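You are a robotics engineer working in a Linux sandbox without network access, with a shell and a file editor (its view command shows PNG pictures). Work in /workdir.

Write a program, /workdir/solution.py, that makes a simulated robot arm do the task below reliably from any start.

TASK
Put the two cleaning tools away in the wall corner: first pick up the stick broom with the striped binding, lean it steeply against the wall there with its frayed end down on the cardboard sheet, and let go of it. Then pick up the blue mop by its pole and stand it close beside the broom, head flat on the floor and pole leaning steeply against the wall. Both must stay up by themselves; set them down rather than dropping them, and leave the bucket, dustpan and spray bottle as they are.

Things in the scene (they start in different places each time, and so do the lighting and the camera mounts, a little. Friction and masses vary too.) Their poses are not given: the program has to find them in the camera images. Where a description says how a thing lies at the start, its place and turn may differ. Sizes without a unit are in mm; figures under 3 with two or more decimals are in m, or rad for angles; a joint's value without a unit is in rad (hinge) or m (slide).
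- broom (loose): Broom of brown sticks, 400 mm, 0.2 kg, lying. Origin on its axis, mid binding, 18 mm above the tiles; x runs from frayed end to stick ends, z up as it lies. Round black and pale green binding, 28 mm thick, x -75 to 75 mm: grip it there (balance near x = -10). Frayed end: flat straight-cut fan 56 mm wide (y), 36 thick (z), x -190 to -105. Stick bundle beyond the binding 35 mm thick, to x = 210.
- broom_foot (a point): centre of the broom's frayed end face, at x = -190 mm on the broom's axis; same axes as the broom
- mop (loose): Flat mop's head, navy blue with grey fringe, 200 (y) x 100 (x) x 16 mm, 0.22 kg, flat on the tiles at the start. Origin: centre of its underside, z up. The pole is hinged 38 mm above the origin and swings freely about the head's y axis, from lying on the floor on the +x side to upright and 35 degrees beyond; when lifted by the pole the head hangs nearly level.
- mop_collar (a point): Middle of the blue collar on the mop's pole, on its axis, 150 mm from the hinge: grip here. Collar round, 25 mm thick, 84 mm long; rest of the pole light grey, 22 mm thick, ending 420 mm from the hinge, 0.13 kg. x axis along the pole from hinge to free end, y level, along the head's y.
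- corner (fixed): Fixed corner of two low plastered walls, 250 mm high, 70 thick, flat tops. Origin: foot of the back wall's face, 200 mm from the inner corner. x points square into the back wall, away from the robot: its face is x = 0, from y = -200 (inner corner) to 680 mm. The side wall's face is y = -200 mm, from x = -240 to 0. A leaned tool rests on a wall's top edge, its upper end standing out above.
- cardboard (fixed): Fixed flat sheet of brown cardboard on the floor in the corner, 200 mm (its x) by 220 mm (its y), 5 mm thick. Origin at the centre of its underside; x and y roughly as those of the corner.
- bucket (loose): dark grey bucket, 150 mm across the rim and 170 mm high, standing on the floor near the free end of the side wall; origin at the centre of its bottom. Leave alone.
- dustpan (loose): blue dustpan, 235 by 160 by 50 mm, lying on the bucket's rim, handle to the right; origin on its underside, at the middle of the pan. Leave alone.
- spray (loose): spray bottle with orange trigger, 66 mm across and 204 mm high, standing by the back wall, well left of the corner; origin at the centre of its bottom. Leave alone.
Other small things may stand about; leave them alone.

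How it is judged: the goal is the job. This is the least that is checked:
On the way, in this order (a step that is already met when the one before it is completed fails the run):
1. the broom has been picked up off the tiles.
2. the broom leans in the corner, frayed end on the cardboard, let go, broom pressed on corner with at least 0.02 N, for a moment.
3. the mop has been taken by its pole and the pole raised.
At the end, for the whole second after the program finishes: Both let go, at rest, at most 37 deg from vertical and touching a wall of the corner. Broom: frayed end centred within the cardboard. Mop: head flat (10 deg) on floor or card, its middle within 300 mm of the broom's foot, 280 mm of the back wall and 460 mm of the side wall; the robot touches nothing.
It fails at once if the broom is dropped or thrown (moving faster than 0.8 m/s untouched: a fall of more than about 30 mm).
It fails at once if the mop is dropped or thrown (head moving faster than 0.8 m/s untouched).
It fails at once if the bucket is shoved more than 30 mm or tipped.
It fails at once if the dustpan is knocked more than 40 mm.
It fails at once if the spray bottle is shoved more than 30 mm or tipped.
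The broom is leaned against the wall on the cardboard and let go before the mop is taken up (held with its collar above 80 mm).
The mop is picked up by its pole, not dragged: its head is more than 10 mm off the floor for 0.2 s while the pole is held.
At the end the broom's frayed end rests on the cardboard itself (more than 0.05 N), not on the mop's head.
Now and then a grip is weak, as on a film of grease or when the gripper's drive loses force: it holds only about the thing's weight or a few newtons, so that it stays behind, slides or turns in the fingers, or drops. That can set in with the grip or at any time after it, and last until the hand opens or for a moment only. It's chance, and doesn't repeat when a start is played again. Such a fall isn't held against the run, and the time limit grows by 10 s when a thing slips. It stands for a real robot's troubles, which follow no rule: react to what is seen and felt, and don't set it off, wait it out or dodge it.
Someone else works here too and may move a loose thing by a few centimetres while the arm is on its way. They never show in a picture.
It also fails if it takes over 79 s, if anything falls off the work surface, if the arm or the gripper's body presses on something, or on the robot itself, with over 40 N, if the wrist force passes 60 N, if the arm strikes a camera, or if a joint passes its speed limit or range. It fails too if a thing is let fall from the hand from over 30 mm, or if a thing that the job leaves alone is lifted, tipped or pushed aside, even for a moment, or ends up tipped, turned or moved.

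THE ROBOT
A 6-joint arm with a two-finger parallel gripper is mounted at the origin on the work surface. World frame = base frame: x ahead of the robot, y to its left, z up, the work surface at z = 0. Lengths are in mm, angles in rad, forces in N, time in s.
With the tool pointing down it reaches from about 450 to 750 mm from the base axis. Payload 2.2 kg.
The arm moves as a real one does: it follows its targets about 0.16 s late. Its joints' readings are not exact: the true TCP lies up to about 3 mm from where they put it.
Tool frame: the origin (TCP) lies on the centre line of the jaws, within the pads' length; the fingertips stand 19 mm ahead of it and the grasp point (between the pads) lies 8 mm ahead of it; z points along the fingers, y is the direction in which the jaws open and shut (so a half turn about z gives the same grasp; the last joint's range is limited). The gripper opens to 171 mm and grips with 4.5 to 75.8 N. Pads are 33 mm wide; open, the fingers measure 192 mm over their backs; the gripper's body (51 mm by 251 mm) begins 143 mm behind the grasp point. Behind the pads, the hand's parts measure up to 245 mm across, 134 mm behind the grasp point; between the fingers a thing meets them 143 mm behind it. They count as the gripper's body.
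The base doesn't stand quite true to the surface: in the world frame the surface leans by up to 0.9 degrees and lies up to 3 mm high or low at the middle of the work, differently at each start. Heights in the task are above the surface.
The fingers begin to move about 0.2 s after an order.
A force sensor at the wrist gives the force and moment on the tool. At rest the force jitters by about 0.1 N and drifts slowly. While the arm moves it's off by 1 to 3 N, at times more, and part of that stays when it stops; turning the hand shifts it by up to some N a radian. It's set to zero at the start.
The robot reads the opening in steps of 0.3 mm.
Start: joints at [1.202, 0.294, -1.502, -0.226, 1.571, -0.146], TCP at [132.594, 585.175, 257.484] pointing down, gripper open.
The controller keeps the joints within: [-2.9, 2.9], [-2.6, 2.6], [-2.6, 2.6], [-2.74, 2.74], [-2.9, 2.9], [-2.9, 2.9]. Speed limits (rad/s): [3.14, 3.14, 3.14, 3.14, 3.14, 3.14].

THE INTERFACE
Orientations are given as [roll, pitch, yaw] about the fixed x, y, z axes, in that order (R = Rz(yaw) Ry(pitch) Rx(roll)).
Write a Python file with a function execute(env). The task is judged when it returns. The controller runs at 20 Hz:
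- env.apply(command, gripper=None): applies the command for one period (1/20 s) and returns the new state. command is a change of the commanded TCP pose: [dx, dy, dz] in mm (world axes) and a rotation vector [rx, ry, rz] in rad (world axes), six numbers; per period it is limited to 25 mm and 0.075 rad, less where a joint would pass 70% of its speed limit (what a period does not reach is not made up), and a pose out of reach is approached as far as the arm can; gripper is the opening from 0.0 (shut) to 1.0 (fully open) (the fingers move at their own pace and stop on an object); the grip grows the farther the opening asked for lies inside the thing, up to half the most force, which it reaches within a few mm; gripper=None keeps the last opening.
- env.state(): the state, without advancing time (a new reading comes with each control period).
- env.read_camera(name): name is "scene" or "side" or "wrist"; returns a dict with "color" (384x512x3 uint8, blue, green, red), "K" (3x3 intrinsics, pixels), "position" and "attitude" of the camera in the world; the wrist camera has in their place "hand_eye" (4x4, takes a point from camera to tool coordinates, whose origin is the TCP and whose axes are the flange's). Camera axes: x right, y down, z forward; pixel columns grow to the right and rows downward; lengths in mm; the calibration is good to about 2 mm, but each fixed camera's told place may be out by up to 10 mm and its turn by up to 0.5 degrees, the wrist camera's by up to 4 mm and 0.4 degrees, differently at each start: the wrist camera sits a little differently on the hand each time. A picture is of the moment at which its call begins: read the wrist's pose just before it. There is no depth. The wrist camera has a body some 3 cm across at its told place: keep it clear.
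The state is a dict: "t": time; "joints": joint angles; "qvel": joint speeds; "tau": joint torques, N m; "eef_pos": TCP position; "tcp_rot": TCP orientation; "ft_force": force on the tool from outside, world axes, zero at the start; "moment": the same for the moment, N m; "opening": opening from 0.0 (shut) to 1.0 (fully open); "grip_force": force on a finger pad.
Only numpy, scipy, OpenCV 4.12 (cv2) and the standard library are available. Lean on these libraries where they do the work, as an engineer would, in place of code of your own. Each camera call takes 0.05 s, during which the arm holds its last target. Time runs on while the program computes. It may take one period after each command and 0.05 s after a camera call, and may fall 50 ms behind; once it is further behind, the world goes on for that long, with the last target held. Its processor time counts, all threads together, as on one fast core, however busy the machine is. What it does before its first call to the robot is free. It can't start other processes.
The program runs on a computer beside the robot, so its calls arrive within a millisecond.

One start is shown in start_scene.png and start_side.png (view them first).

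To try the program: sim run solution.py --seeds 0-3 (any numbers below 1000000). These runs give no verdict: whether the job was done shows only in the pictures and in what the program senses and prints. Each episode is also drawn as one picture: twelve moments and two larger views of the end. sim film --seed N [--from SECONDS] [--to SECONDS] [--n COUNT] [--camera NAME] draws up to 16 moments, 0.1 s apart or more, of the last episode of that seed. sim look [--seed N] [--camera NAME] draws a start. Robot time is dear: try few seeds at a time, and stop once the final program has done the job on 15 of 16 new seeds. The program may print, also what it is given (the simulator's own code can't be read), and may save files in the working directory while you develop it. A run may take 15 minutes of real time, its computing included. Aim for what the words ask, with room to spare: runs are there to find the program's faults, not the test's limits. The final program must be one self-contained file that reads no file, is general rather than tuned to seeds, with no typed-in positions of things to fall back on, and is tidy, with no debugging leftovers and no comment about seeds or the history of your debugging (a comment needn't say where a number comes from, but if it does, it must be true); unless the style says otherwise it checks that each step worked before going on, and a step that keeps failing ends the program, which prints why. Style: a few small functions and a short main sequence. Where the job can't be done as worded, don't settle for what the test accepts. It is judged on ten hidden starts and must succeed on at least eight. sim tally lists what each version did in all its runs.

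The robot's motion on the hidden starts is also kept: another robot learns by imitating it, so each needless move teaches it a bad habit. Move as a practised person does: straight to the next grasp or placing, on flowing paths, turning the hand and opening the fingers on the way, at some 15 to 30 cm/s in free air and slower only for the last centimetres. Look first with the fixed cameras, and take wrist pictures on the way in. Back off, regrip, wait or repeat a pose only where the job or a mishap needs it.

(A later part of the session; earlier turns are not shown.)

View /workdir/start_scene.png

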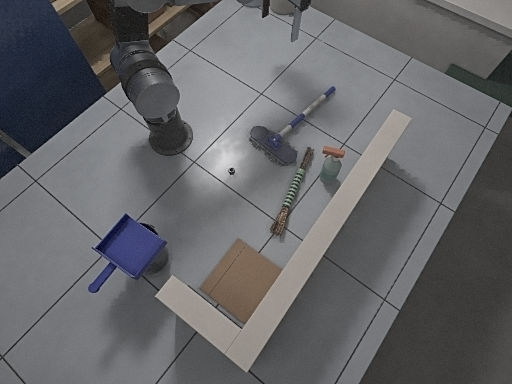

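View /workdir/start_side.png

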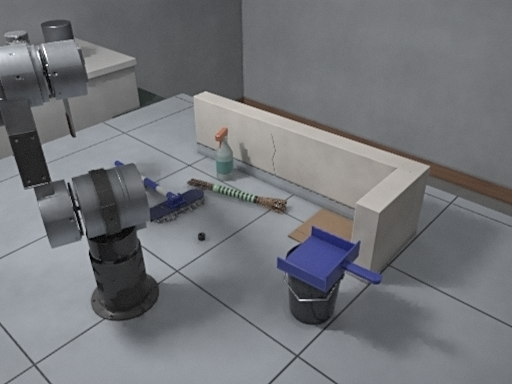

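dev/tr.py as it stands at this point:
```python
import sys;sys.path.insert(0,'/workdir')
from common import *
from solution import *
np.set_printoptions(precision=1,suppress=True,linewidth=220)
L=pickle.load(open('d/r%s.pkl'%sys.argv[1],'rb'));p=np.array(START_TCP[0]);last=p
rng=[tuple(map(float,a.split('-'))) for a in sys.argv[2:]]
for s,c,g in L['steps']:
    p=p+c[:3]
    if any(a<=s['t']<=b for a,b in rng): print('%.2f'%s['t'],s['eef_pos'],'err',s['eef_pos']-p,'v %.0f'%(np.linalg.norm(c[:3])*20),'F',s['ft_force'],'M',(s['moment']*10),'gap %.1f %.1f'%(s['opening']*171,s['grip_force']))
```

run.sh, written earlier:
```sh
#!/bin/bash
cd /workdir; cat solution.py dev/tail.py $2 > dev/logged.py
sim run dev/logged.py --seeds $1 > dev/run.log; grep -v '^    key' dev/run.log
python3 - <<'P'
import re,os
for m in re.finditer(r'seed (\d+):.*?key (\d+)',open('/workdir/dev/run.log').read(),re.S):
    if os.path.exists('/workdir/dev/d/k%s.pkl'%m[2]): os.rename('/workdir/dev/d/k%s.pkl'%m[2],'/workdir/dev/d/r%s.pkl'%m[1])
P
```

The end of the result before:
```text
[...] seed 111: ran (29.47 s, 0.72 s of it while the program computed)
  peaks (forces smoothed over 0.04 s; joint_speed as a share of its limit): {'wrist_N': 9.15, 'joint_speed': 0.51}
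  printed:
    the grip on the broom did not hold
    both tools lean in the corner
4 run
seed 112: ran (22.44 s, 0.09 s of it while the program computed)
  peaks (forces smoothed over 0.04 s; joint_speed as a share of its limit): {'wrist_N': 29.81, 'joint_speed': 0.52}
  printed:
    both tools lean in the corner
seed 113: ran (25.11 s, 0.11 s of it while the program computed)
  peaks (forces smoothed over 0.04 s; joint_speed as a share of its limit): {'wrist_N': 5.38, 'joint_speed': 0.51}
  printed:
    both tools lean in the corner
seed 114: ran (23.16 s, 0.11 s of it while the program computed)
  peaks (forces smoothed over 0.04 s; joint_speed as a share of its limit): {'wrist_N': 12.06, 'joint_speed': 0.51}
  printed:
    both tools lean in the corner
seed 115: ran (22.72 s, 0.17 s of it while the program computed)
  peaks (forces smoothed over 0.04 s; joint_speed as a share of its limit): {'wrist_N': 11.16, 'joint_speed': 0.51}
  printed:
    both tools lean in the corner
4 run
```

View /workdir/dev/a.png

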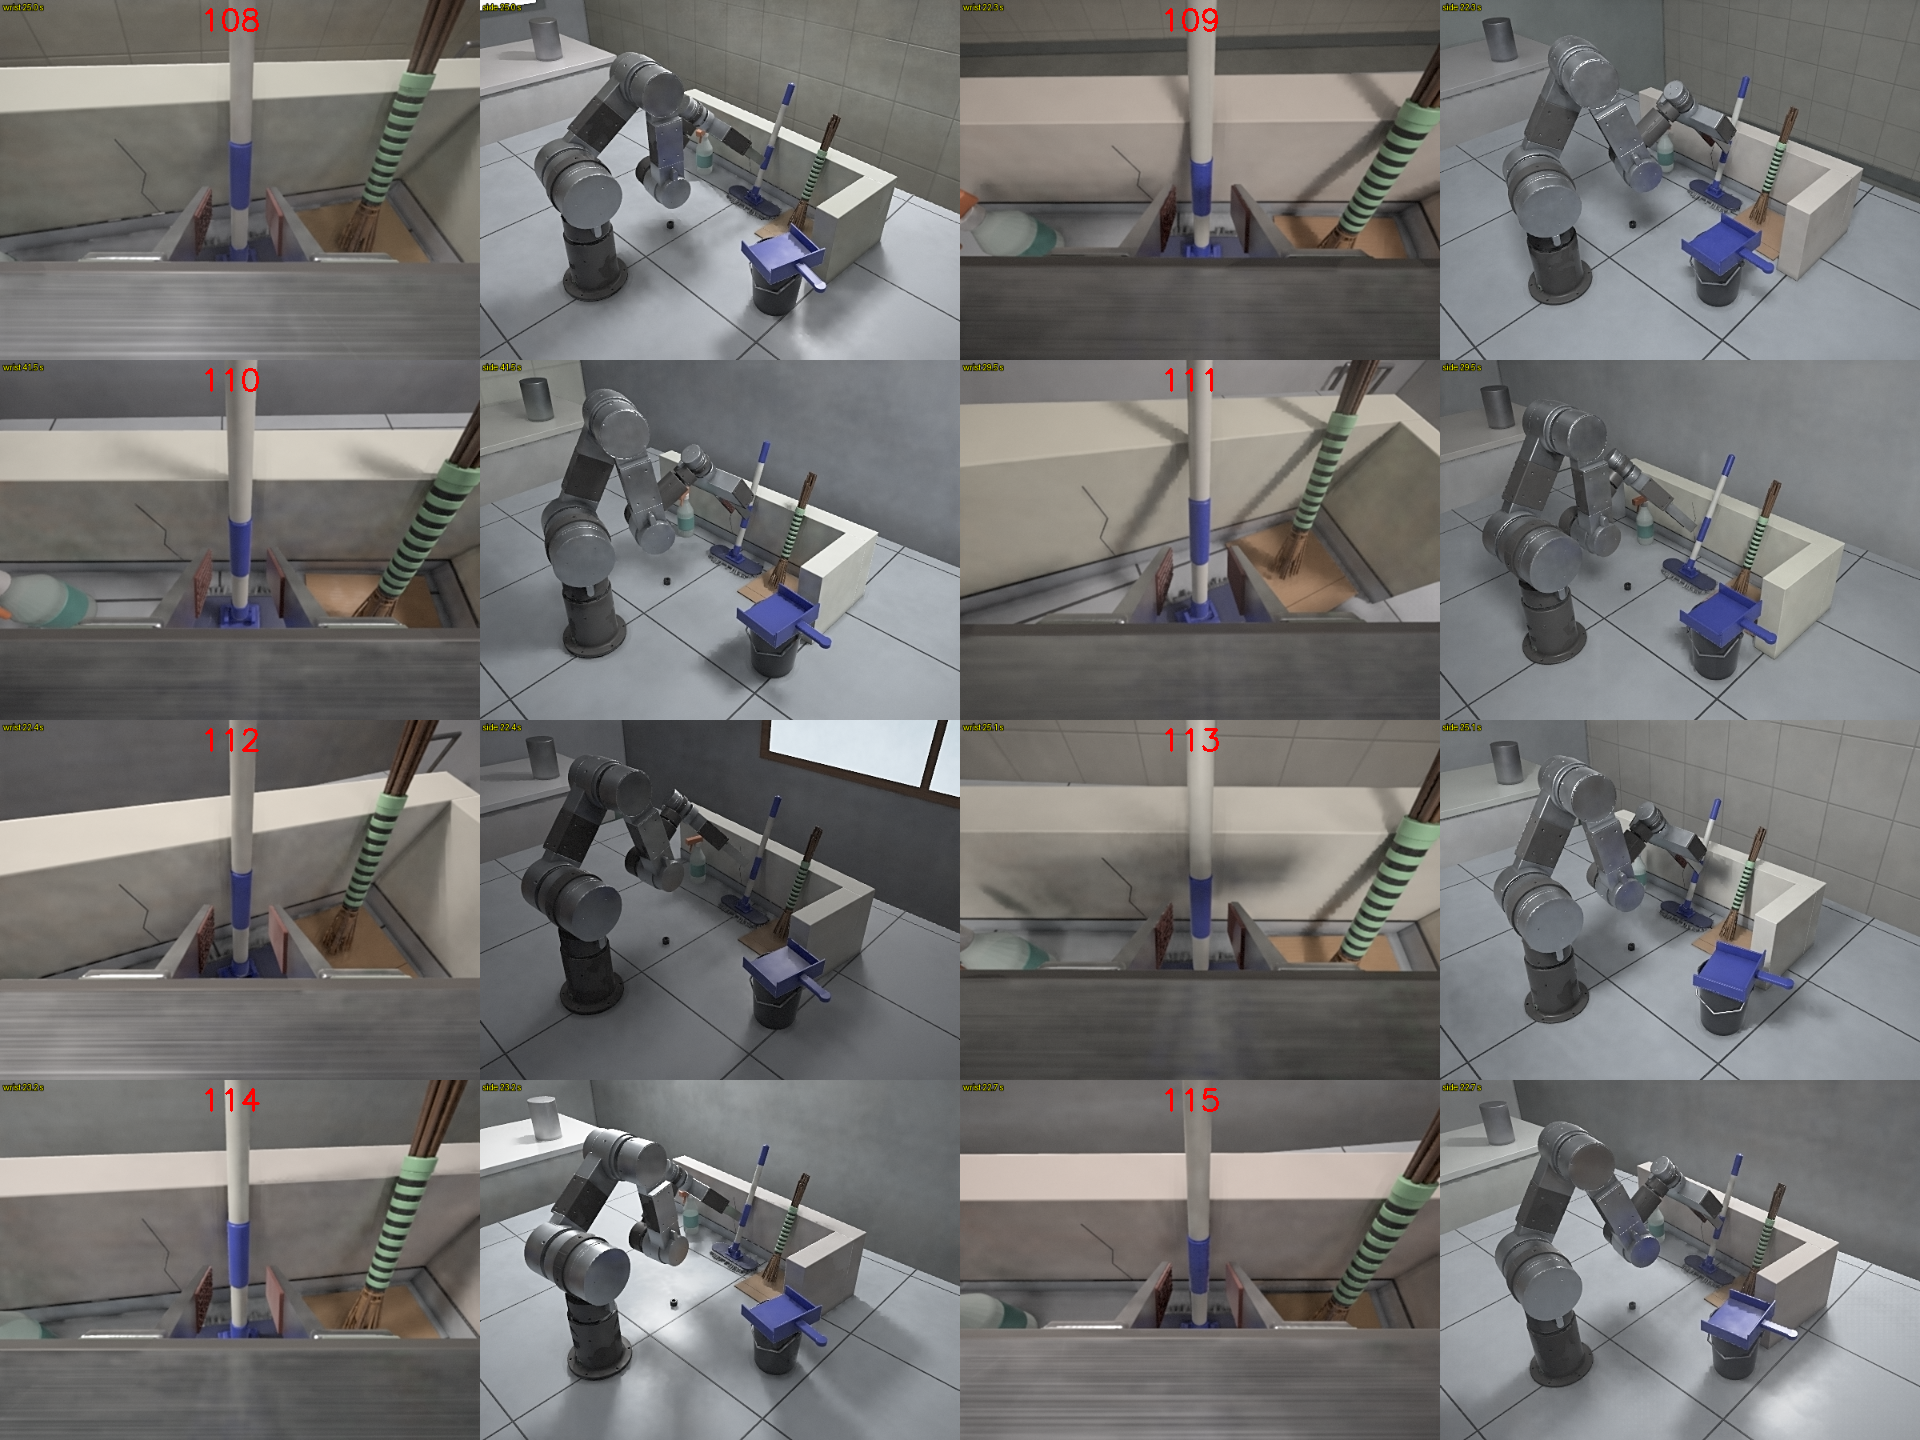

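```bash
cd /workdir; sim film --seed 110 --from 4.5 --to 12 --n 16 --camera wrist; cd dev; ./run.sh 110-111; python3 - <<'E'
import pickle
for k in (110,111):
  L=pickle.load(open('d/r%d.pkl'%k,'rb'))
  for t,n,r in L['marks']: print(k,round(t,1),n,{a:b.round(1).tolist() for a,b in r.items()})
E
```

```text
picture: /workdir/pics/part_3_110.png
seed 110: ran (32.38 s, 0.83 s of it while the program computed)
  peaks (forces smoothed over 0.04 s; joint_speed as a share of its limit): {'wrist_N': 27.57, 'joint_speed': 0.5}
  printed:
    0.00   find_corner [ 651.3 -230.4    0.    -1.3    0.     0. ]
    0.00   find_spray (array([567., 197.]), array([42., 34.]))
    0.00   find_tool [516.1 113.5  18.   99.2   0.    0. ]
    0.00   find_tool [373.3 426.4  28.4  64.9   0.    3.7]
    0.00 reach
    2.73   track_tool [508.1 115.1  18.   99.2   0.    0. ]
    3.17   track_tool [508.  114.3  18.   99.2   0.    0. ]
    0.00   grasp [-45.  -0.  -0.  -0.  -0.  10.]
    4.83 plan_carry
    5.97 plan_carry
    the grip on the broom did not hold
    6.67 let_go
    7.78 relocate
    8.18   find_tool [514.1 101.   18.   92.5   0.    0. ]
    8.18 reach
    9.93   track_tool [513.3 100.7  18.   92.7   0.    0. ]
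    10.28   track_tool [513.4 100.9  18.   92.5   0.    0. ]
    8.18   grasp [-45.    0.3   4.1   0.   -4.6  15. ]
    11.98 plan_carry
    15.48 set_down
       foot [-111.  -39.   12.] lean 22.4 wall -3.9 
    17.18 let_go
    17.98   still_there True
    17.98 reach
    21.23   track_tool [360.9 434.6  28.4  64.9   0.    3.7]
    21.63   track_tool [361.3 433.8  28.4  64.5   0.    3.7]
    17.98   grasp [-10.9  -0.   -3.6   0.   -0.   30. ]
    23.28 plan_carry
    26.88 set_down
       foot [-94. 162.  39.] lean 20.7 wall 3.7 
    28.78 let_go
    29.88   still_there True
    29.88   still_there True
    both tools lean in the corner
    end 29.88
seed 111: ran (25.54 s, 0.09 s of it while the program computed)
  peaks (forces smoothed over 0.04 s; joint_speed as a share of its limit): {'wrist_N': 14.92, 'joint_speed': 0.51}
  printed:
    0.00   find_corner [ 620.  -253.5    0.    -2.5    0.     0. ]
    0.00   find_spray (array([548., 210.]), array([34., 34.]))
    0.00   find_tool [ 413.4 -162.3   18.    65.3    0.     0. ]
    0.00   find_tool [485.2 479.   28.4  51.2   0.    3.7]
    0.00 reach
    3.19   track_tool [ 417.6 -166.7   18.    65.6    0.     0. ]
    3.64   track_tool [ 416.4 -169.    18.    66.     0.     0. ]
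    0.00   grasp [-5.  0.  4.  0. -0. 30.]
    5.29 plan_carry
    8.29 set_down
       foot [-107.  -37.   14.] lean 21.7 wall 5.7 
    10.34 let_go
    11.14   still_there True
    11.14 reach
    14.29   track_tool [489.9 477.   28.4  51.4   0.    3.7]
    14.99   track_tool [491.1 476.4  28.4  51.4   0.    3.7]
    11.14   grasp [-21.9   4.5   8.7   0.  -27.5  20. ]
    16.49 plan_carry
    20.09 set_down
       foot [-121.  163.   43.] lean 27.0 wall 4.7 
    21.94 let_go
    23.04   still_there True
    23.04   still_there True
    both tools lean in the corner
    end 23.04
seed 110 drawn, picture: /workdir/pics/film_55_110.png
seed 111 drawn, picture: /workdir/pics/film_55_111.png
2 run
110 4.8 broom {-76: [254.4, 250.0], 95: [252.6, 26.0]}
110 12.0 broom {-76: [254.3, 247.0], 95: [252.4, 27.0]}
110 23.3 mop {-42: [254.3, 248.0], 42: [253.8, 178.0]}
111 5.3 broom {95: [254.6, 112.0]}
111 16.5 mop {-42: [253.7, 231.0], 42: [254.1, 145.0]}
```

```bash
cd /workdir && cat solution.py
```

```bash
cd /workdir/dev && cat run.sh tr.py; python3 tr.py 110 4.5-7.5
```

```text
"""Lean the broom, then the mop, against the back wall of the corner.

Lengths are in mm, angles in rad, poses are 4x4 matrices.
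Hand frame: origin at the grasp point, z from the fingertips to the wrist, x towards the camera.
Tool frame: origin in the middle of the binding or collar, x up the handle, y level.
A grip is the pose of the hand in the tool's frame.
"""
from collections import deque
from dataclasses import dataclass
from functools import cached_property

import cv2
import numpy as np
from scipy.interpolate import BSpline
from scipy.optimize import least_squares
from scipy.spatial.transform import Rotation, Slerp

cv2.setNumThreads(1)

PERIOD = 0.05
TRAVEL_SPEED, TOUCH_SPEED, ACCELERATION = 270.0, 30.0, 650.0
FINGER_GAP = 30.0    # the jaws open this much wider than a handle
TIPPING = 0.07       # a tool is set down this much steeper than it will lean
NEARLY_THERE = 80.0  # this near its place, a weakly held tool is set down rather than taken back
FIRM_GRIP = 26.0     # N on a pad
BUMP_FORCE = 14.0    # N at the wrist
ATTEMPTS = 4

CAMERAS = ("scene", "side", "wrist")
FULL_OPENING = 171.0
START_TCP = ((132.594, 585.175, 257.484), (np.pi, 0.0, 1.348))
JOINT_LIMITS = np.array([2.9, 2.6, 2.6, 2.74, 2.9, 2.9])
# Link lengths, fitted to the arm's own readings of its joints and its TCP.
SHOULDER_HEIGHT, SIDE_OFFSET, UPPER_ARM, FOREARM = 319.22, 87.45, 314.66, 287.18
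WRIST_LINK, HAND_LENGTH = 222.44, 306.57

UP = np.array([0.0, 0.0, 1.0])
WORK_AREA = np.array([(0.0, -750.0), (1000.0, 900.0)])
WALL_HEIGHT = 250.0
WALL_OUTLINE = np.array([(0, 680), (0, -200), (-240, -200), (-240, -270), (70, -270), (70, 680)], float)
CARD_SIZE = np.array([200.0, 220.0])


@dataclass(frozen=True)
class Tool:
    name: str
    colour: str         # of the marks by which it is found
    marks: tuple        # stretches of the axis in that colour
    others: tuple       # stretches of the axis in other colours
    thickness: float    # where it is gripped
    holds: tuple        # places on the axis where it may be gripped
    foot: float         # place on the axis of the frayed end or the hinge
    top: float          # place on the axis of the free end
    foot_height: float  # of the foot when the tool lies on the floor
    lying_rise: float   # slope of the axis then
    tip_gap: float      # left between the fingertips and the floor


BROOM = Tool("broom", "green", marks=((-76, 95),), others=((-185, -95), (112, 205)), thickness=28,
             holds=(-45, -25, -5, 15), foot=-190, top=210, foot_height=18, lying_rise=0.0, tip_gap=4)
MOP = Tool("mop", "blue", marks=((-42, 42), (197, 270)), others=((-100, -58), (58, 182)), thickness=25,
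           holds=(-22, -11, 0), foot=-150, top=270, foot_height=38, lying_rise=-0.064, tip_gap=7)


class Failure(Exception):
    """The job cannot go on."""


class Mishap(Exception):
    """An attempt went wrong and may be made again."""


# ---------------------------------------------------------------- geometry

def pose(position=(0, 0, 0), yaw=0.0, roll=0.0, pitch=0.0):
    """Pose(s) turned by yaw about z, then by roll about the new x, then by pitch about the new y."""
    angles = np.stack(np.broadcast_arrays(yaw, roll, pitch), -1).astype(float)
    T = np.tile(np.eye(4), np.broadcast_shapes(np.shape(position)[:-1], angles.shape[:-1]) + (1, 1))
    T[..., :3, :3] = Rotation.from_euler("ZXY", angles.reshape(-1, 3)).as_matrix().reshape(angles.shape + (3,))
    T[..., :3, 3] = position
    return T


def pose_of(coords):
    """The inverse of coords_of, for any number of poses."""
    return pose(coords[..., :3], *np.moveaxis(coords[..., 3:], -1, 0))


def coords_of(T):
    """Position, yaw, roll and pitch; the yaw is within half a turn of the bearing from the base."""
    yaw, roll, pitch = Rotation.from_matrix(T[:3, :3]).as_euler("ZXY")
    bearing = np.arctan2(T[1, 3], T[0, 3])
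    return np.r_[T[:3, 3], bearing + (yaw - bearing + np.pi) % (2 * np.pi) - np.pi, roll, pitch]


def rpy_pose(position, rpy):
    T = pose(position)
    T[:3, :3] = Rotation.from_euler("xyz", rpy).as_matrix()
    return T


def transform(T, points):
    return np.asarray(points, float) @ np.swapaxes(T[..., :3, :3], -1, -2) + T[..., None, :3, 3]


def along(places):
    """Points on a frame's x axis."""
    return np.multiply.outer(places, (1.0, 0.0, 0.0))


def grid(*axes):
    return np.stack(np.meshgrid(*axes, indexing="ij"), -1).reshape(-1, len(axes)).astype(float)


def box(frame, low, high):
    """An obstacle: the transform from the world to its centre, and its half sizes."""
    low, high = np.array(low, float), np.array(high, float)
    return np.linalg.inv(frame @ pose((low + high) / 2)), (high - low) / 2


def clearance(points, boxes):
    """Least distance of each set of points (..., n, 3) from the boxes, negative inside one."""
    flat = np.float32(points.reshape(-1, 3).T)
    least = np.full(flat.shape[1], np.inf, np.float32)
    for T, half in boxes:
        over = np.abs(np.float32(T[:3, :3]) @ flat + np.float32(T[:3, 3:])) - np.float32(half[:, None])
        least = np.minimum(least, np.linalg.norm(np.maximum(over, 0), axis=0) + np.minimum(over.max(0), 0))
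    return least.reshape(points.shape[:-1]).min(-1)


def shortfall(value, wanted):
    """0 if the value is as large as wanted, 1 if it is zero, and growing fast below that."""
    return np.maximum(1 - value / wanted, 0) ** 2


# ---------------------------------------------------------------- vision

class View:
    """One picture, with the pose of its camera and its colour maps."""

    def __init__(self, shot, tcp):
        self.image, self.K, self.on_wrist = shot["color"], shot["K"], "hand_eye" in shot
        self.T = tcp @ shot["hand_eye"] if self.on_wrist else rpy_pose(shot["position"], shot["attitude"])
        self.eye = self.T[:3, 3]
        self.last_row = 262 if self.on_wrist else 380  # below it the gripper's body is in the way

    @cached_property
    def maps(self):
        """A colour counts as present where its map exceeds 1."""
        b, g, r = cv2.split(np.float32(cv2.GaussianBlur(self.image, (0, 0), 0.7)))
        total = b + g + r + 30
        return {"green": (g - np.maximum(r, b)) / (0.02 * total), "blue": (b - np.maximum(r, g)) / (0.09 * total),
                "brown": (r - b) / (0.06 * total), "orange": np.minimum(r - g, 3 * (g - b)) / (0.06 * total),
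                "light": np.log(total)}

    def project(self, points):
        q = (points - self.eye) @ (self.T[:3, :3] @ self.K.T)
        return q[..., :2] / np.maximum(q[..., 2:], 1e-3)

    def shows(self, uv):
        return np.all((uv > 3) & (uv < (508, self.last_row)), axis=-1)

    def sample(self, name, points):
        """A colour map at world points (rows, columns, 3)."""
        uv = np.float32(np.clip(self.project(points), -9, 9999))
        return cv2.remap(self.maps[name], uv, None, cv2.INTER_LINEAR)

    def pixels(self, colour):
        return np.argwhere(self.maps[colour] > 1)[:, ::-1]

    def on_plane(self, uv, height):
        rays = np.c_[uv, np.ones(len(uv))] @ np.linalg.inv(self.K).T @ self.T[:3, :3].T
        return self.eye + rays * (height - self.eye[2]) / np.minimum(rays[:, 2:], -1e-6)


def in_work_area(points):
    return np.all((points[..., :2] > WORK_AREA[0]) & (points[..., :2] < WORK_AREA[1]), axis=-1)


def level_grid(xs, ys, height):
    return grid(xs, ys, [height]).reshape(len(xs), len(ys), 3)


def box_around(points, least_width, height):
    centre, size, angle = cv2.minAreaRect(np.float32(points[:, :2]))
    half = np.maximum(size, least_width) / 2
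    return box(pose((*centre, 0), np.radians(angle)), (*-half, -50), (*half, height))


def find_corner(view):
    """Match the L of the walls' top, which is warmer in colour than the tiles but not brown."""
    cell, low, best = 8.0, np.array([-480.0, -400.0]), (0.0, None)
    plane = level_grid(*(np.arange(a - 200, b + 200, cell) for a, b in WORK_AREA.T), WALL_HEIGHT)
    warm = view.sample("brown", plane)
    warm -= np.median(warm[in_work_area(plane)])
    warm = np.clip(np.minimum(warm, 1.5 - warm), 0, 0.4)
    for yaw in np.arange(-0.45, 0.45, 0.03):
        outline = (WALL_OUTLINE @ pose(yaw=yaw)[:2, :2].T - low) / cell
        shape = cv2.fillPoly(np.zeros((120, 145), np.float32), [np.int32(outline[:, ::-1].round())], 1.0)
        match = cv2.matchTemplate(warm, shape - cv2.blur(shape, (17, 17)), cv2.TM_CCORR)
        _, score, _, (j, i) = cv2.minMaxLoc(match)
        if score > best[0]:
            best = score, pose((*(plane[i, j, :2] - low), 0), yaw)
    if best[1] is None:
        raise Failure("the corner was not found")
    return fit_corner(fit_corner(best[1], view, 20), view, 8)


def fit_corner(corner, view, reach):
    """Fit the outline of the walls' top to the strongest edges within reach of it."""
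    points, normals = [], []
    for a, b in zip(WALL_OUTLINE, np.roll(WALL_OUTLINE, -1, 0)):
        length = np.linalg.norm(b - a)
        for s in np.arange(15, length - 10, 10):
            points.append((*(a + (b - a) * s / length), WALL_HEIGHT))
            normals.append(((b - a)[1] / length, (a - b)[0] / length, 0))
    points, normals, steps = np.array(points), np.array(normals), np.arange(-reach, reach + 0.1, 0.5)
    probes = transform(corner, points[:, None] + steps[:, None] * normals[:, None])
    edge = sum(np.abs(np.gradient(cv2.GaussianBlur(view.sample(name, probes), (9, 3), 0), axis=1)) * weight
               for name, weight in (("light", 1.0), ("brown", 0.3)))
    found = points + steps[edge.argmax(1), None] * normals

    def moved(x):
        return pose((*x[:2], 0), x[2] / 500)

    fit = least_squares(lambda x: np.sum((transform(moved(x), points) - found) * normals, 1), np.zeros(3),
                        loss="cauchy", f_scale=3.0, xtol=1e-3)
    return corner @ moved(fit.x)


def find_card(view, corner):
    """Centre of the cardboard in the corner's frame, from the two edges that no wall hides."""
    plane = level_grid(np.arange(-330, 0, 2), np.arange(-200, 150, 2), 5)
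    brown = np.uint8(view.sample("brown", transform(corner, plane)) > 1)
    sheet = plane[cv2.morphologyEx(brown, cv2.MORPH_OPEN, np.ones((45, 45), np.uint8)) > 0]
    if not len(sheet):
        raise Failure("the cardboard was not found")
    return np.array([sheet[:, 0].min(), sheet[:, 1].max()]) + CARD_SIZE * (0.5, -0.5)


def find_spray(view, corner):
    """A box around the spray bottle, found by its trigger along the back wall."""
    strip = transform(corner, level_grid(np.arange(-200, 0, 3), np.arange(200, 680, 3), 192))
    orange = view.sample("orange", strip)
    if orange.max() < 1:
        raise Failure("the spray bottle was not found")
    labels = cv2.connectedComponents(np.uint8(orange > 0.55 * orange.max()))[1]
    return box_around(strip[labels == labels.flat[orange.argmax()]], 68, 206)


def find_dustpan(view):
    """A box around the dustpan and the bucket under it: the largest blue patch."""
    _, labels, stats, centres = cv2.connectedComponentsWithStats(np.uint8(view.maps["blue"] > 1))
    areas = (stats[:, cv2.CC_STAT_AREA] * in_work_area(view.on_plane(centres, 195)))[1:]
    if not areas.any():
        raise Failure("the dustpan was not found")
    return box_around(view.on_plane(np.argwhere(labels == areas.argmax() + 1)[:, ::-1], 195), 160, 225)


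def evidence(tool, poses, view):
    """How well each pose explains a picture: 1 if all of the tool shows as it should, 0 if none does."""
    def share(colour, stretches):
        points = along(np.concatenate([np.linspace(a + 4, b - 4, 14 // len(stretches)) for a, b in stretches]))
        return np.clip(view.sample(colour, transform(poses, points)), 0, 1.2).mean(1) / 1.2

    marked = share(tool.colour, tool.marks) - share(tool.colour, tool.others)
    rest = share("brown", tool.others) if tool is BROOM else share("blue", [(-160, -118)])
    return marked * (0.7 + 0.3 * rest)


def best_pose(tool, poses, views):
    if not len(poses):
        return None, 0.0
    scores = np.concatenate([sum(evidence(tool, poses[i:i + 8000], view) for view in views)
                             for i in range(0, len(poses), 8000)])
    return poses[scores.argmax()], scores.max()


def facing(tool, T, places, view):
    """Pixels of the handle's surface at places on its axis, on the side nearest the camera."""
    outward = np.cross(T[:3, 0], np.cross(view.eye - T[:3, 3], T[:3, 0]))
    return view.project(transform(T, along(places)) + outward * tool.thickness / 2 / np.linalg.norm(outward))


def mark_ends(tool, T, view):
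    """The ends of the marks near where pose T puts them.

    Each is (place on the axis, pixel, whether the picture's border leaves it whole, map from pixels to mm).
    """
    pixels, ends = view.pixels(tool.colour), []
    for stretch in tool.marks:
        a, b = facing(tool, T, stretch, view)
        scale = view.K[0, 0] / np.linalg.norm(transform(T, along(stretch)).mean(0) - view.eye)  # pixels a mm
        length = np.linalg.norm(b - a)
        ahead = (b - a) / length
        frame = np.array([ahead, (-ahead[1], ahead[0])])
        u, v = frame @ (pixels - a).T
        near = (np.abs(v) < 28 * scale) & (np.abs(u - length / 2) < length / 2 + 28 * scale)
        u, v = u[near], v[near]
        if len(u) < max(0.12 * length * tool.thickness * scale, 10) or np.ptp(u) < 0.35 * length:
            continue
        line = np.polyfit(u, v, 1)
        core = u[np.abs(v - np.polyval(line, u)) < max(4 * scale, 1.5)]
        for place, end, outward in zip(stretch, np.percentile(core, (0.5, 99.5)) if len(core) > 4 else (), (-3, 3)):
            uv = a + np.array([end, np.polyval(line, end)]) @ frame
            ends.append((place, uv, view.shows(uv + outward * ahead), frame / scale))
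    return ends


def fit_tool(tool, views, moved, unknowns):
    """Fit a pose to the marks seen. moved(x) gives the poses it may take, x of about 1 being a likely change."""
    sights = [(view, *end) for view in views for end in mark_ends(tool, moved(np.zeros(unknowns)), view)]

    def misfit(x):
        T = moved(x)
        return np.concatenate([x] + [to_mm @ (facing(tool, T, [place], view)[0] - uv) * (0.5 * whole, 1)
                                     / (2.0 if view.on_wrist else 8.0) for view, place, uv, whole, to_mm in sights])

    return moved(least_squares(misfit, np.zeros(unknowns), loss="soft_l1", xtol=1e-3, ftol=1e-3).x) if sights else None


def fit_resting(tool, T, views):
    """Fit a tool whose foot is on the floor. It keeps its slope if it lies or there is only one view."""
    foot = pose(along(tool.foot))
    start = coords_of(T @ foot)
    freedom = np.diag([30, 30, 0, 0.3, 0, 0.08 * (T[2, 0] > 0.05 and len(views) > 1)])[[0, 1, 3, 5]]
    return fit_tool(tool, views, lambda x: pose_of(start + x @ freedom) @ np.linalg.inv(foot), 4)


def frayed_end_first(T, views):
    """The broom's pose or its reverse, whichever has the wide fan and the broad green band in place."""
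    def likeness(T, view):
        fan = view.sample("brown", transform(T, level_grid(np.arange(-180, -110, 5), np.arange(-28, 29, 4), 0)))
< truncated lines 334-564 >
...:3, 0]) + np.outer(lift, UP), np.zeros((len(back), 3))]
    middle = [outset[-1] + share * (arrival[0] - outset[-1]) + detour for share in (1 / 3, 2 / 3)]
    controls = np.array(np.broadcast_arrays(*outset, *middle, *arrival))
    hands = pose_of(spline(controls, 32)) @ offset
    length = np.linalg.norm(np.diff(hands[..., :3, 3], axis=0), axis=-1).sum(0)
    cost = strain(hands, points, site.obstacles(tool), 45).sum(0) + length / 300 + (back + lift) / 1000
    return pose_of(spline(controls[:, np.argmin(cost + np.take(costs, np.int32(first)))], 120)) @ offset


def pace(hands, speed, end_speed, top_speed):
    """The poses for each period along a path, within the limits of speed, turn, joints and acceleration."""
    turns = Rotation.from_matrix(hands[:, :3, :3])
    moves = np.diff(hands[:, :3, 3], axis=0)
    step = np.maximum.reduce([np.linalg.norm(moves, axis=1), 250 * (turns[1:] * turns[:-1].inv()).magnitude(),
                              190 * np.abs(np.diff(joints_for(hands)[0], axis=0)).max(1)]) + 1e-6
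    way = np.r_[0, np.cumsum(step)]
    bend = np.linalg.norm(np.diff(moves / step[:, None], axis=0), axis=1) / step[1:]
    limit = np.r_[speed, np.minimum(top_speed, np.sqrt(1.5 * ACCELERATION / (bend + 1e-9))), end_speed]
    limit = np.minimum(limit, np.maximum(end_speed, TOUCH_SPEED) + 4 * (way[-1] - way))
    v = np.sqrt((limit ** 2 + 2 * ACCELERATION * np.abs(way[:, None] - way)).min(1))
    times = np.r_[0, np.cumsum(2 * step / (v[1:] + v[:-1]))]
    ticks = np.linspace(0, times[-1], max(round(times[-1] / PERIOD), 1) + 1)[1:]
    paced = pose(np.column_stack([np.interp(ticks, times, x) for x in hands[:, :3, 3].T]))
    paced[:, :3, :3] = Slerp(times, turns)(ticks).as_matrix()
    return paced, np.interp(ticks, times, v)


# ---------------------------------------------------------------- the arm

TCP_TO_HAND = pose((0, 0, 8), roll=np.pi)


class Arm:
    """Streams hand poses to the controller and keeps track of the commanded one."""

    def __init__(self, env):
        self.env, self.state = env, env.state()
        self.target = self.previous = rpy_pose(*START_TCP) @ TCP_TO_HAND
        self.speed, self.opening = 0.0, FULL_OPENING
        self.forces = deque([np.zeros(3)], maxlen=6)

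    @property
    def hand(self):
        return rpy_pose(self.state["eef_pos"], self.state["tcp_rot"]) @ TCP_TO_HAND

    @property
    def gap(self):
        return self.state["opening"] * FULL_OPENING

    @property
    def bumped(self):
        return np.linalg.norm(self.state["ft_force"]) > BUMP_FORCE

    def look(self, camera):
        self.state = self.env.state()
        return View(self.env.read_camera(camera), rpy_pose(self.state["eef_pos"], self.state["tcp_rot"]))

    def step(self, hand, speed=0.0):
        """One period towards a pose, within the limits at which the controller would cut the command short."""
        q, wanted = joints_for(np.array([self.target, hand]))[0]
        swing = np.clip(wanted, 0.01 - JOINT_LIMITS, JOINT_LIMITS - 0.01) - q
        share = 1 / max(1, np.abs(swing).max() / 0.1)
        for _ in range(2):
            reached = hand_for(q + share * swing)
            old, new = (T @ np.linalg.inv(TCP_TO_HAND) for T in (self.target, reached))
            command = np.r_[new[:3, 3] - old[:3, 3], Rotation.from_matrix(new[:3, :3] @ old[:3, :3].T).as_rotvec()]
            share /= max(1, np.linalg.norm(command[:3]) / 24, np.linalg.norm(command[3:]) / 0.072)
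        self.previous, self.target, self.speed = self.target, reached, speed
        self.state = self.env.apply(command, self.opening / FULL_OPENING)
        self.forces.append(self.state["ft_force"])

    def wait(self, seconds, done=lambda: False):
        for _ in range(round(seconds / PERIOD)):
            if done():
                break
            self.step(self.target)

    def run(self, path, end_speed=0.0, top_speed=TRAVEL_SPEED):
        """Follow a path, yielding after each period the distance to its end; a period lost to a picture is made up."""
        hands, speeds = pace(path, self.speed, end_speed, top_speed)
        i = 0
        while i < len(hands):
            self.step(hands[i], speeds[i])
            stepped = self.state["t"]
            yield np.linalg.norm(path[-1, :3, 3] - hands[i, :3, 3])
            i += 2 if self.env.state()["t"] > stepped + PERIOD / 2 and i + 3 < len(hands) else 1

    def move(self, path, end_speed=0.0, short_by=0.0):
        """Follow a path through free air, to its end or until that is near."""
        for left in self.run(path, end_speed):
            if self.bumped:
                self.step(self.hand)
                raise Mishap("the hand ran into something")
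            if left < short_by:
                break

    def touch(self, path, direction, force):
        """Follow a slow path until something resists along the direction; say whether something did."""
        rest = np.median(self.forces, axis=0)
        for hand in path:
            self.step(hand)
            if (rest - self.state["ft_force"]) @ direction > force:
                self.step(pose(-0.5 * direction) @ self.hand)
                return True
        return False

    def course(self):
        """The first control points of a curve that carries on the present motion."""
        now = coords_of(self.target)
        move = now - coords_of(self.previous)
        return [now, now + move * 4 * min(1, self.speed * PERIOD / (np.linalg.norm(move[:3]) + 1e-6))]


def slide(T, direction, distance):
    """Poses at touching speed along a straight line."""
    steps = np.linspace(0, distance, round(distance / TOUCH_SPEED / PERIOD) + 1)[1:]
    return pose(np.outer(steps, direction)) @ T


class Hold:
    """A tool in the hand, watched for slips."""

    def __init__(self, arm, tool, grip):
        self.arm, self.tool, self.grip = arm, tool, grip
        self.marks, self.trail = self.marks_in(arm.look("wrist")), [arm.target]

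    @property
    def tool_pose(self):
        return self.arm.hand @ np.linalg.inv(self.grip)

    @property
    def weak(self):
        return self.arm.state["grip_force"] < FIRM_GRIP

    def marks_in(self, view):
        return {place: uv for place, uv, whole, _ in mark_ends(self.tool, self.tool_pose, view) if whole}

    def check(self):
        if self.arm.gap < 12:
            raise Mishap(f"the {self.tool.name} slipped out of the hand")

    def has_slipped(self):
        ends = mark_ends(self.tool, self.tool_pose, self.arm.look("wrist"))
        seen = {place: uv for place, uv, _, _ in ends}
        return any(place not in seen or np.linalg.norm(seen[place] - uv) > 6 for place, uv in self.marks.items())

    def measure(self):
        """Stop and find out how the tool now sits in the hand; say whether it can be placed like that."""
        self.arm.step(self.arm.hand if self.arm.bumped else self.arm.target)
        self.arm.wait(0.25)
        self.check()
        if not self.has_slipped():
            return True
        views = [self.arm.look(camera) for camera in CAMERAS]
        grip = find_grip(self.tool, self.grip, self.arm.hand, views)
        self.arm.wait(PERIOD)
        self.check()
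        if grip is None or not 0 < coords_of(grip)[5] < 1.05:  # beyond that the handle nears the camera
            return False
        self.grip = grip
        self.marks = self.marks_in(views[-1])
        return True


# ---------------------------------------------------------------- the steps

def reach(arm, site, tool):
    """Bring the open jaws to the handle, aiming with wrist pictures on the way; return the direction onwards."""
    site.doubt = np.zeros(3)
    grips, cost = plan_grips(site, tool)
    choice = choose_grip(site, tool, grips, cost)
    arm.opening = tool.thickness + FINGER_GAP

    def aim(*heights):
        """Coordinates above the grip, square to the handle and to the jaws' axis."""
        T, hand = site.tools[tool], site.tools[tool] @ grips[choice]
        return [coords_of(pose(height * np.cross(T[:3, 0], hand[:3, 1])) @ hand) for height in heights]

    path = plan_path(site, tool, hand_points(tool), pose(), [arm.course()], aim(170, 10))
    for distance in (130, 50):
        arm.move(path, TOUCH_SPEED, short_by=distance)
        seen = track_tool(tool, site.tools[tool], arm.look("wrist"))
        if seen is None:
            raise Mishap(f"the {tool.name} is not where it was seen")
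        site.correct(tool, seen)
        choice = choose_grip(site, tool, grips, cost, choice)
        path = pose_of(spline(np.array(arm.course() + aim(10 + 0.5 * distance, 10 + 0.25 * distance, 10)), 50))
    arm.move(path, TOUCH_SPEED)
    return np.subtract(*aim(0, 1))[:3]


def grasp(arm, site, tool):
    """Take the handle between the jaws, which centre it and square it up."""
    inward = reach(arm, site, tool)
    on_floor = arm.touch(slide(arm.target, inward, 10), inward, 4.0)
    arm.opening = 0.0
    if on_floor or arm.touch([arm.target] * 4, inward, 4.0):
        arm.step(pose(-1.5 * inward) @ arm.target)
    arm.wait(0.8, lambda: arm.state["grip_force"] > FIRM_GRIP or arm.gap < 12)
    if abs(arm.gap - tool.thickness) > 9 or arm.state["grip_force"] < FIRM_GRIP:
        raise Mishap(f"no firm grip on the {tool.name}: {arm.gap:.0f} mm, {arm.state['grip_force']:.0f} N")
    return Hold(arm, tool, np.linalg.inv(centred(np.linalg.inv(arm.hand) @ site.tools[tool])))


def plan_carry(arm, site, hold):
    """A path that raises the handle about the foot and brings the foot to just above its place."""
    tool, foot = hold.tool, pose(along(hold.tool.foot))
    offset = np.linalg.inv(foot) @ hold.grip
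    start = coords_of(arm.target @ np.linalg.inv(offset))
    lean = choose_lean(site, tool, hold.grip[None])[1][0]
    goal = coords_of(site.leaning(tool, lean) @ foot) + (0, 0, 10, 0, 0, -TIPPING)
    goal[5] = min(goal[5], max(start[5], -np.pi / 2))  # a tool that hangs upright is carried so
    lift, rise = max(tool.foot_height + 45 - start[2], 5), goal[5] - start[5]
    outset = [[start, start + (0, 0, 0.25 * lift, 0, 0, 0.45 * share * rise), start + (0, 0, lift, 0, 0, share * rise)]
              for share in (0.8, 0.55, 0.3)]
    arrival = [goal + np.r_[-15 * site.corner[:2, 0], 42, 0, 0, 0], goal]
    points = np.r_[hand_points(tool), transform(np.linalg.inv(hold.grip), tool_points(tool))]
    return plan_path(site, tool, points, offset, outset, arrival, (0, 0.4, 0.8))


def carry(arm, site, hold):
    """Carry the tool to its place, planning anew after a slip; if the grip stays bad, take the tool back."""
    for slips in range(3):
        for tick, left in enumerate(arm.run(plan_carry(arm, site, hold), TOUCH_SPEED)):
            hold.check()
            hold.trail.append(arm.target)
            if arm.bumped or (left > NEARLY_THERE and (hold.weak or (tick % 20 == 13 and hold.has_slipped()))):
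                break
        else:
            if slips or not hold.has_slipped():
                return
        if not hold.measure() or (left > NEARLY_THERE and (slips or hold.weak)):
            break
    take_back(arm, hold)
    raise Mishap(f"the grip on the {hold.tool.name} did not hold")


def take_back(arm, hold):
    """Lay the tool down again by the way it came."""
    for _ in arm.run(np.array([arm.target] + hold.trail[::-1]), top_speed=160):
        hold.check()
        if arm.bumped:
            arm.step(arm.hand)
            break


def set_down(arm, site, hold):
    """Lower the foot until it bears, then tip the handle about it until it meets the wall."""
    tool = hold.tool
    bears = arm.touch(slide(arm.target, -UP, 55), -UP, 2.5)
    arm.wait(0.1)
    if hold.has_slipped():
        hold.measure()
    elif not bears:
        raise Failure(f"the {tool.name}'s foot did not meet the floor")
    edge = transform(hold.tool_pose, [(tool.foot, 0, -18 if tool is BROOM else 0)])[0]
    pivot, gap = pose(edge, coords_of(site.corner)[3]), site.wall_gap(tool, hold.tool_pose)
    near = max(gap - TIPPING, 0)
    angles = np.r_[np.arange(0, near, 0.012), np.arange(near, gap + 0.12, 0.0045)]
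    if arm.touch(pivot @ pose(pitch=angles) @ np.linalg.inv(pivot) @ arm.target, site.corner[:3, 0], 2.5):
        site.felt_wall(tool, hold.tool_pose)
    hold.check()
    site.tools[tool] = hold.tool_pose


def let_go(arm, tool, end_speed):
    """Open the jaws and draw them off the handle."""
    arm.opening = tool.thickness + FINGER_GAP
    arm.wait(1.0, lambda: arm.gap > tool.thickness + 12)
    for _ in arm.run(arm.target @ pose(np.outer(np.linspace(0, 60, 20), UP)), end_speed):
        pass


def still_there(site, tool, view):
    """Whether the picture shows the tool's marks where it was left."""
    T = site.tools[tool]
    errors = [to_mm @ (facing(tool, T, [place], view)[0] - uv) for place, uv, _, to_mm in mark_ends(tool, T, view)]
    return len(errors) > 0 and np.abs(errors[:2]).max() < (15 if view.on_wrist else 22)


def relocate(arm, site, tool):
    """Let the tool come to rest and find it again, if need be with the arm out of the cameras' way."""
    for aside in (False, True):
        if aside:
            start = coords_of(rpy_pose(*START_TCP) @ TCP_TO_HAND)
            arrival = [start + (0, 0, 50, 0, 0, 0), start]
            arm.move(plan_path(site, tool, hand_points(tool), pose(), [arm.course()], arrival))
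        arm.wait(0.4)
        views = [arm.look(camera) for camera in CAMERAS]
        T = find_tool(tool, views, np.radians([0, 8, 18, 28, 38, 48, 56, 64, 72, 80]))
        if T is not None:
            site.tools[tool] = T
            return
    raise Failure(f"the {tool.name} was lost from sight")


def put_away(arm, site, tool, end_speed):
    """Pick a tool up and lean it in its place, starting afresh after a mishap."""
    for _ in range(ATTEMPTS):
        try:
            hold = grasp(arm, site, tool)
            carry(arm, site, hold)
            set_down(arm, site, hold)
            let_go(arm, tool, end_speed)
            if still_there(site, tool, arm.look("wrist")) and site.is_put_away(tool):
                return
            print(f"the {tool.name} did not stay as it was set")
        except Mishap as mishap:
            print(mishap)
            let_go(arm, tool, 0)
        relocate(arm, site, tool)
        if site.is_put_away(tool):
            return
    raise Failure(f"the {tool.name} could not be put away in {ATTEMPTS} attempts")


def execute(env):
    arm = Arm(env)
    try:
        site = Site(arm.look("scene"))
        put_away(arm, site, BROOM, end_speed=170)
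        put_away(arm, site, MOP, end_speed=0)
        if not any(still_there(site, BROOM, arm.look(camera)) for camera in CAMERAS):
            relocate(arm, site, BROOM)
            if not site.is_put_away(BROOM):
                put_away(arm, site, BROOM, end_speed=0)
        print("both tools lean in the corner")
    except (Failure, Mishap) as failure:
        print("stopped:", failure)
```

```text
#!/bin/bash
cd /workdir; cat solution.py dev/tail.py $2 > dev/logged.py
sim run dev/logged.py --seeds $1 > dev/run.log; grep -v '^    key' dev/run.log
python3 - <<'P'
import re,os,pickle
for m in re.finditer(r'seed (\d+):.*?key (\d+)',open('/workdir/dev/run.log').read(),re.S):
    L={}; n='/workdir/dev/d/k%s.pkl'%m[2]; f=open(n,'rb')
    try:
        while 1: k,v=pickle.load(f); L.setdefault(k,[]).append(v)
    except Exception: pass
    pickle.dump(L,open('/workdir/dev/d/r%s.pkl'%m[1],'wb')); os.remove(n)
P
import sys;sys.path.insert(0,'/workdir')
from common import *
from solution import *
np.set_printoptions(precision=1,suppress=True,linewidth=220)
L=pickle.load(open('d/r%s.pkl'%sys.argv[1],'rb'));p=np.array(START_TCP[0]);last=p
rng=[tuple(map(float,a.split('-'))) for a in sys.argv[2:]]
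for s,c,g in L['steps']:
    p=p+c[:3]
    if any(a<=s['t']<=b for a,b in rng): print('%.2f'%s['t'],s['eef_pos'],'err',s['eef_pos']-p,'v %.0f'%(np.linalg.norm(c[:3])*20),'F',s['ft_force'],'M',(s['moment']*10),'gap %.1f %.1f'%(s['opening']*171,s['grip_force']))
4.53 [514.7  71.3  25.9] err [-0.2 -0.   0.3] v 0 F [-0.   0.4 -0.4] M [2.7 0.6 0.1] gap 57.9 0.0
4.58 [514.9  71.3  25.9] err [-0.  -0.   0.3] v 0 F [-0.1  0.1  0.2] M [2.8 0.4 0.1] gap 55.1 0.0
4.62 [515.1  71.3  25.9] err [ 0.1 -0.   0.3] v 0 F [-0.2  0.2  0.5] M [2.7 0.5 0.1] gap 50.2 0.0
4.67 [515.2  71.3  25.9] err [ 0.2 -0.   0.4] v 0 F [-0.3  0.1  0.2] M [2.7 0.5 0. ] gap 44.2 0.0
4.72 [515.2  71.3  25.9] err [ 0.2 -0.   0.3] v 0 F [-0.2  0.3  0.1] M [2.7 0.4 0.1] gap 38.1 0.0
4.78 [515.2  71.3  25.9] err [ 0.2 -0.   0.3] v 0 F [-0.2  0.3  0.2] M [2.7 0.5 0. ] gap 31.8 0.0
4.83 [515.2  71.3  25.9] err [ 0.2 -0.   0.3] v 0 F [-0.5  0.2  0.8] M [ 2.5  1.7 -0.2] gap 27.4 37.9
4.92 [515.2  71.3  25.8] err [ 0.2  0.1 -1.8] v 41 F [-0.9  0.3  1.5] M [ 2.   2.6 -0.3] gap 27.4 37.9
4.97 [515.1  71.4  25.9] err [ 0.1  0.3 -3.8] v 41 F [0.5 0.  0.3] M [ 0.7 -1.3  0. ] gap 27.4 37.9
5.03 [514.5  71.6  26. ] err [-0.5  0.7 -5.7] v 41 F [ 0.2 -0.2 -0.6] M [ 0.8 -1.2  0.4] gap 27.4 37.9
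5.08 [514.   71.5  27. ] err [-1.1  0.9 -7.9] v 64 F [ 0.7 -0.  -1.2] M [ 0.2 -0.7  0.4] gap 27.4 37.9
5.12 [513.9  71.5  28.9] err [ -1.2   1.3 -11. ] v 100 F [-0.1  0.1 -1.8] M [ 0.4 -0.3  0. ] gap 27.4 37.9
5.17 [513.8  71.5  31.4] err [ -1.5   2.2 -14.8] v 128 F [ 0.1  1.1 -2. ] M [ 1.  -0.2  0.1] gap 27.4 37.9
5.22 [513.5  71.3  34.9] err [ -2.    3.2 -18.8] v 151 F [ 0.9  1.4 -2.3] M [ 1.4 -0.2  0.1] gap 27.4 37.9
5.28 [513.1  70.9  39.3] err [ -2.7   4.4 -23. ] v 177 F [ 0.3  1.1 -2.1] M [ 1.7 -0.3  0.1] gap 27.4 37.9
5.33 [512.4  70.   44.6] err [ -3.9   5.8 -27.2] v 196 F [ 0.1  1.2 -2.8] M [ 1.   0.5 -0. ] gap 27.4 37.9
5.38 [512.2  68.7  51.4] err [ -4.6   7.2 -30.2] v 202 F [-0.   1.1 -2.5] M [0.2 0.4 0. ] gap 27.4 37.9
5.42 [512.8  66.7  59.7] err [ -4.6   8.3 -31.6] v 204 F [-1.1  0.  -1. ] M [-1.  -0.3 -0. ] gap 27.4 37.9
5.47 [513.8  64.2  68.8] err [ -4.4   9.2 -31.8] v 199 F [-0.6  0.3 -2.5] M [-2.2 -0.6 -0. ] gap 27.4 37.9
5.53 [514.8  61.2  78.3] err [ -4.2   9.9 -31.4] v 195 F [ 1.3 -0.4 -1.9] M [-3.5 -0.7 -0.1] gap 27.4 37.9
5.58 [515.8  57.9  87.7] err [ -4.1  10.5 -30.7] v 192 F [ 1.3 -0.5 -1.7] M [-4.6 -0.9 -0.1] gap 27.4 37.9
5.67 [514.8  51.9 102.8] err [ -6.6  10.3 -27.2] v 262 F [-14.8   4.6  -2.2] M [-2.4 17.8 10.8] gap 27.4 37.9
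5.72 [513.6  50.6 108.3] err [-4.3  3.3 -6.3] v 336 F [-18.9   8.9  -3.3] M [ 3.6 24.4 15.3] gap 27.4 37.9
5.78 [513.1  46.3 111.5] err [-4.9 -1.  -3.1] v 0 F [-28.8   3.   -1.2] M [-2.8 33.7 21.5] gap 27.4 37.9
5.83 [513.   46.  112.1] err [-5.  -1.2 -2.5] v 0 F [-26.4   2.2   1.2] M [-3.9 26.5 10.9] gap 27.4 37.9
5.88 [513.   46.1 112.1] err [-5.  -1.2 -2.5] v 0 F [-27.2   1.7   3.1] M [-4.5 24.7 11.1] gap 27.4 37.9
5.92 [513.   46.1 112.1] err [-5.  -1.2 -2.5] v 0 F [-25.2   0.9   2.4] M [-5.7 23.2  8.7] gap 27.4 37.9
5.97 [513.   46.1 112.1] err [-5.  -1.2 -2.5] v 0 F [-25.6   0.2   3. ] M [-6.2 22.5  8.3] gap 27.4 37.9
6.08 [513.   46.  112.1] err [-5.1 -0.6 -3.8] v 29 F [-25.5  -0.7   3.3] M [-7.  21.8  7.5] gap 27.4 37.9
6.12 [512.9  46.1 112.1] err [-0.1  0.   0.1] v 127 F [-22.9  -0.5   3.7] M [-6.7 18.7  6.8] gap 27.4 37.9
6.17 [512.9  46.1 112.2] err [-0.1  0.   0.1] v 0 F [-18.7   0.2   3.4] M [-6.1 14.   6.8] gap 27.4 37.9
6.22 [512.9  46.1 112.2] err [-0.1  0.1  0.1] v 0 F [-7.6  0.1  0. ] M [-7.4  5.   2.3] gap 27.4 37.9
6.28 [512.8  46.  112.1] err [-0.2 -0.   0. ] v 0 F [-0.9  0.5 -1.2] M [-7.5 -0.9  0.5] gap 27.4 37.9
6.33 [512.5  45.9 112. ] err [-0.5 -0.1 -0.1] v 0 F [ 0.   0.2 -1.6] M [-7.7 -1.5 -0.1] gap 27.4 37.9
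6.38 [512.3  45.8 111.8] err [-0.7 -0.2 -0.3] v 0 F [-0.3  0.  -1.6] M [-8.  -1.4  0. ] gap 27.4 37.9
6.47 [512.4  45.8 111.9] err [-2.4 -0.5 -1.5] v 45 F [ 0.3  0.4 -1.3] M [-7.7 -1.7 -0.1] gap 27.4 37.9
6.53 [512.4  45.8 111.9] err [-4.3 -0.7 -2.9] v 45 F [-0.2  0.1 -1.8] M [-8.2 -1.2  0.2] gap 27.4 37.9
6.58 [512.8  46.2 112.3] err [-5.5 -0.2 -4.4] v 51 F [-4.9  0.4 -2.1] M [-6.9  5.7  1.3] gap 27.4 37.9
6.62 [512.7  46.4 112.5] err [-6.6  1.6 -8.4] v 92 F [-17.8   0.8   1.7] M [-5.9 14.8  6.6] gap 27.4 37.9
6.67 [512.4  47.1 113.1] err [-0.3  0.6  0.6] v 216 F [-27.7   4.6   4.2] M [-0.4 24.1 15.1] gap 27.4 37.9
6.72 [512.3  47.2 113.3] err [-0.4  0.8  0.8] v 0 F [-25.2   5.    4.8] M [-0.3 20.7 15.1] gap 27.4 37.9
6.78 [512.4  47.1 113.2] err [-0.3  0.7  0.7] v 0 F [-18.1   4.1   3.1] M [-1.9 14.1 11.1] gap 27.4 37.9
6.83 [512.4  46.9 113. ] err [-0.3  0.5  0.4] v 0 F [-11.9   2.9   1.8] M [-4.   8.4  7.1] gap 27.4 37.9
6.88 [512.5  46.7 112.8] err [-0.2  0.3  0.3] v 0 F [-8.7  2.4  1.1] M [-5.   5.3  5.1] gap 27.4 37.9
6.92 [512.5  46.7 112.8] err [-0.2  0.3  0.2] v 0 F [-6.7  1.7  1.4] M [-4.1  5.3  4.1] gap 30.2 0.0
6.97 [512.5  46.7 112.7] err [-0.2  0.2  0.2] v 0 F [-5.7  1.6  0.9] M [-4.3  4.5  3.5] gap 35.1 0.0
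7.03 [512.5  46.6 112.7] err [-0.2  0.2  0.1] v 0 F [-5.2  1.4  0.9] M [-4.4  4.1  3.1] gap 41.1 0.0
7.08 [512.5  46.6 112.7] err [-0.3  0.7 -1.4] v 33 F [-4.6  1.8  0.7] M [-4.4  3.6  3. ] gap 47.2 0.0
7.12 [512.5  46.6 112.7] err [-0.4  1.3 -3.1] v 37 F [-2.6  1.5 -0.5] M [-4.8  2.3  2.1] gap 53.5 0.0
7.17 [512.4  46.3 113.1] err [-0.9  2.5 -6.8] v 86 F [-0.1  0.7 -0.6] M [-6.  -0.8  0. ] gap 56.5 0.0
7.22 [512.2  46.  114.4] err [ -1.5   4.1 -11.1] v 119 F [-0.1  0.4 -0.6] M [-5.8 -1.1 -0.2] gap 57.3 0.0
7.28 [512.1  45.2 116.9] err [ -2.1   5.8 -15.9] v 154 F [-0.7  0.  -1.1] M [-5.8 -1.2 -0. ] gap 57.9 0.0
7.33 [512.3  43.6 121. ] err [ -2.4   7.  -19.7] v 167 F [-0.3  0.5 -0.8] M [-5.8 -0.3  0.2] gap 57.9 0.0
7.38 [513.   41.7 126.6] err [ -2.3   7.4 -20.7] v 140 F [-0.7  0.4 -1.4] M [-5.8 -0.7  0.1] gap 57.9 0.0
7.42 [514.   39.4 133.3] err [ -1.6   6.9 -19.3] v 114 F [-0.9  0.2 -0.7] M [-5.9 -0.9  0. ] gap 57.9 0.0
7.47 [515.3  37.  140.3] err [ -0.7   6.1 -16.7] v 94 F [ 0.6  0.4 -0.4] M [-5.9 -1.3 -0. ] gap 57.9 0.0
```

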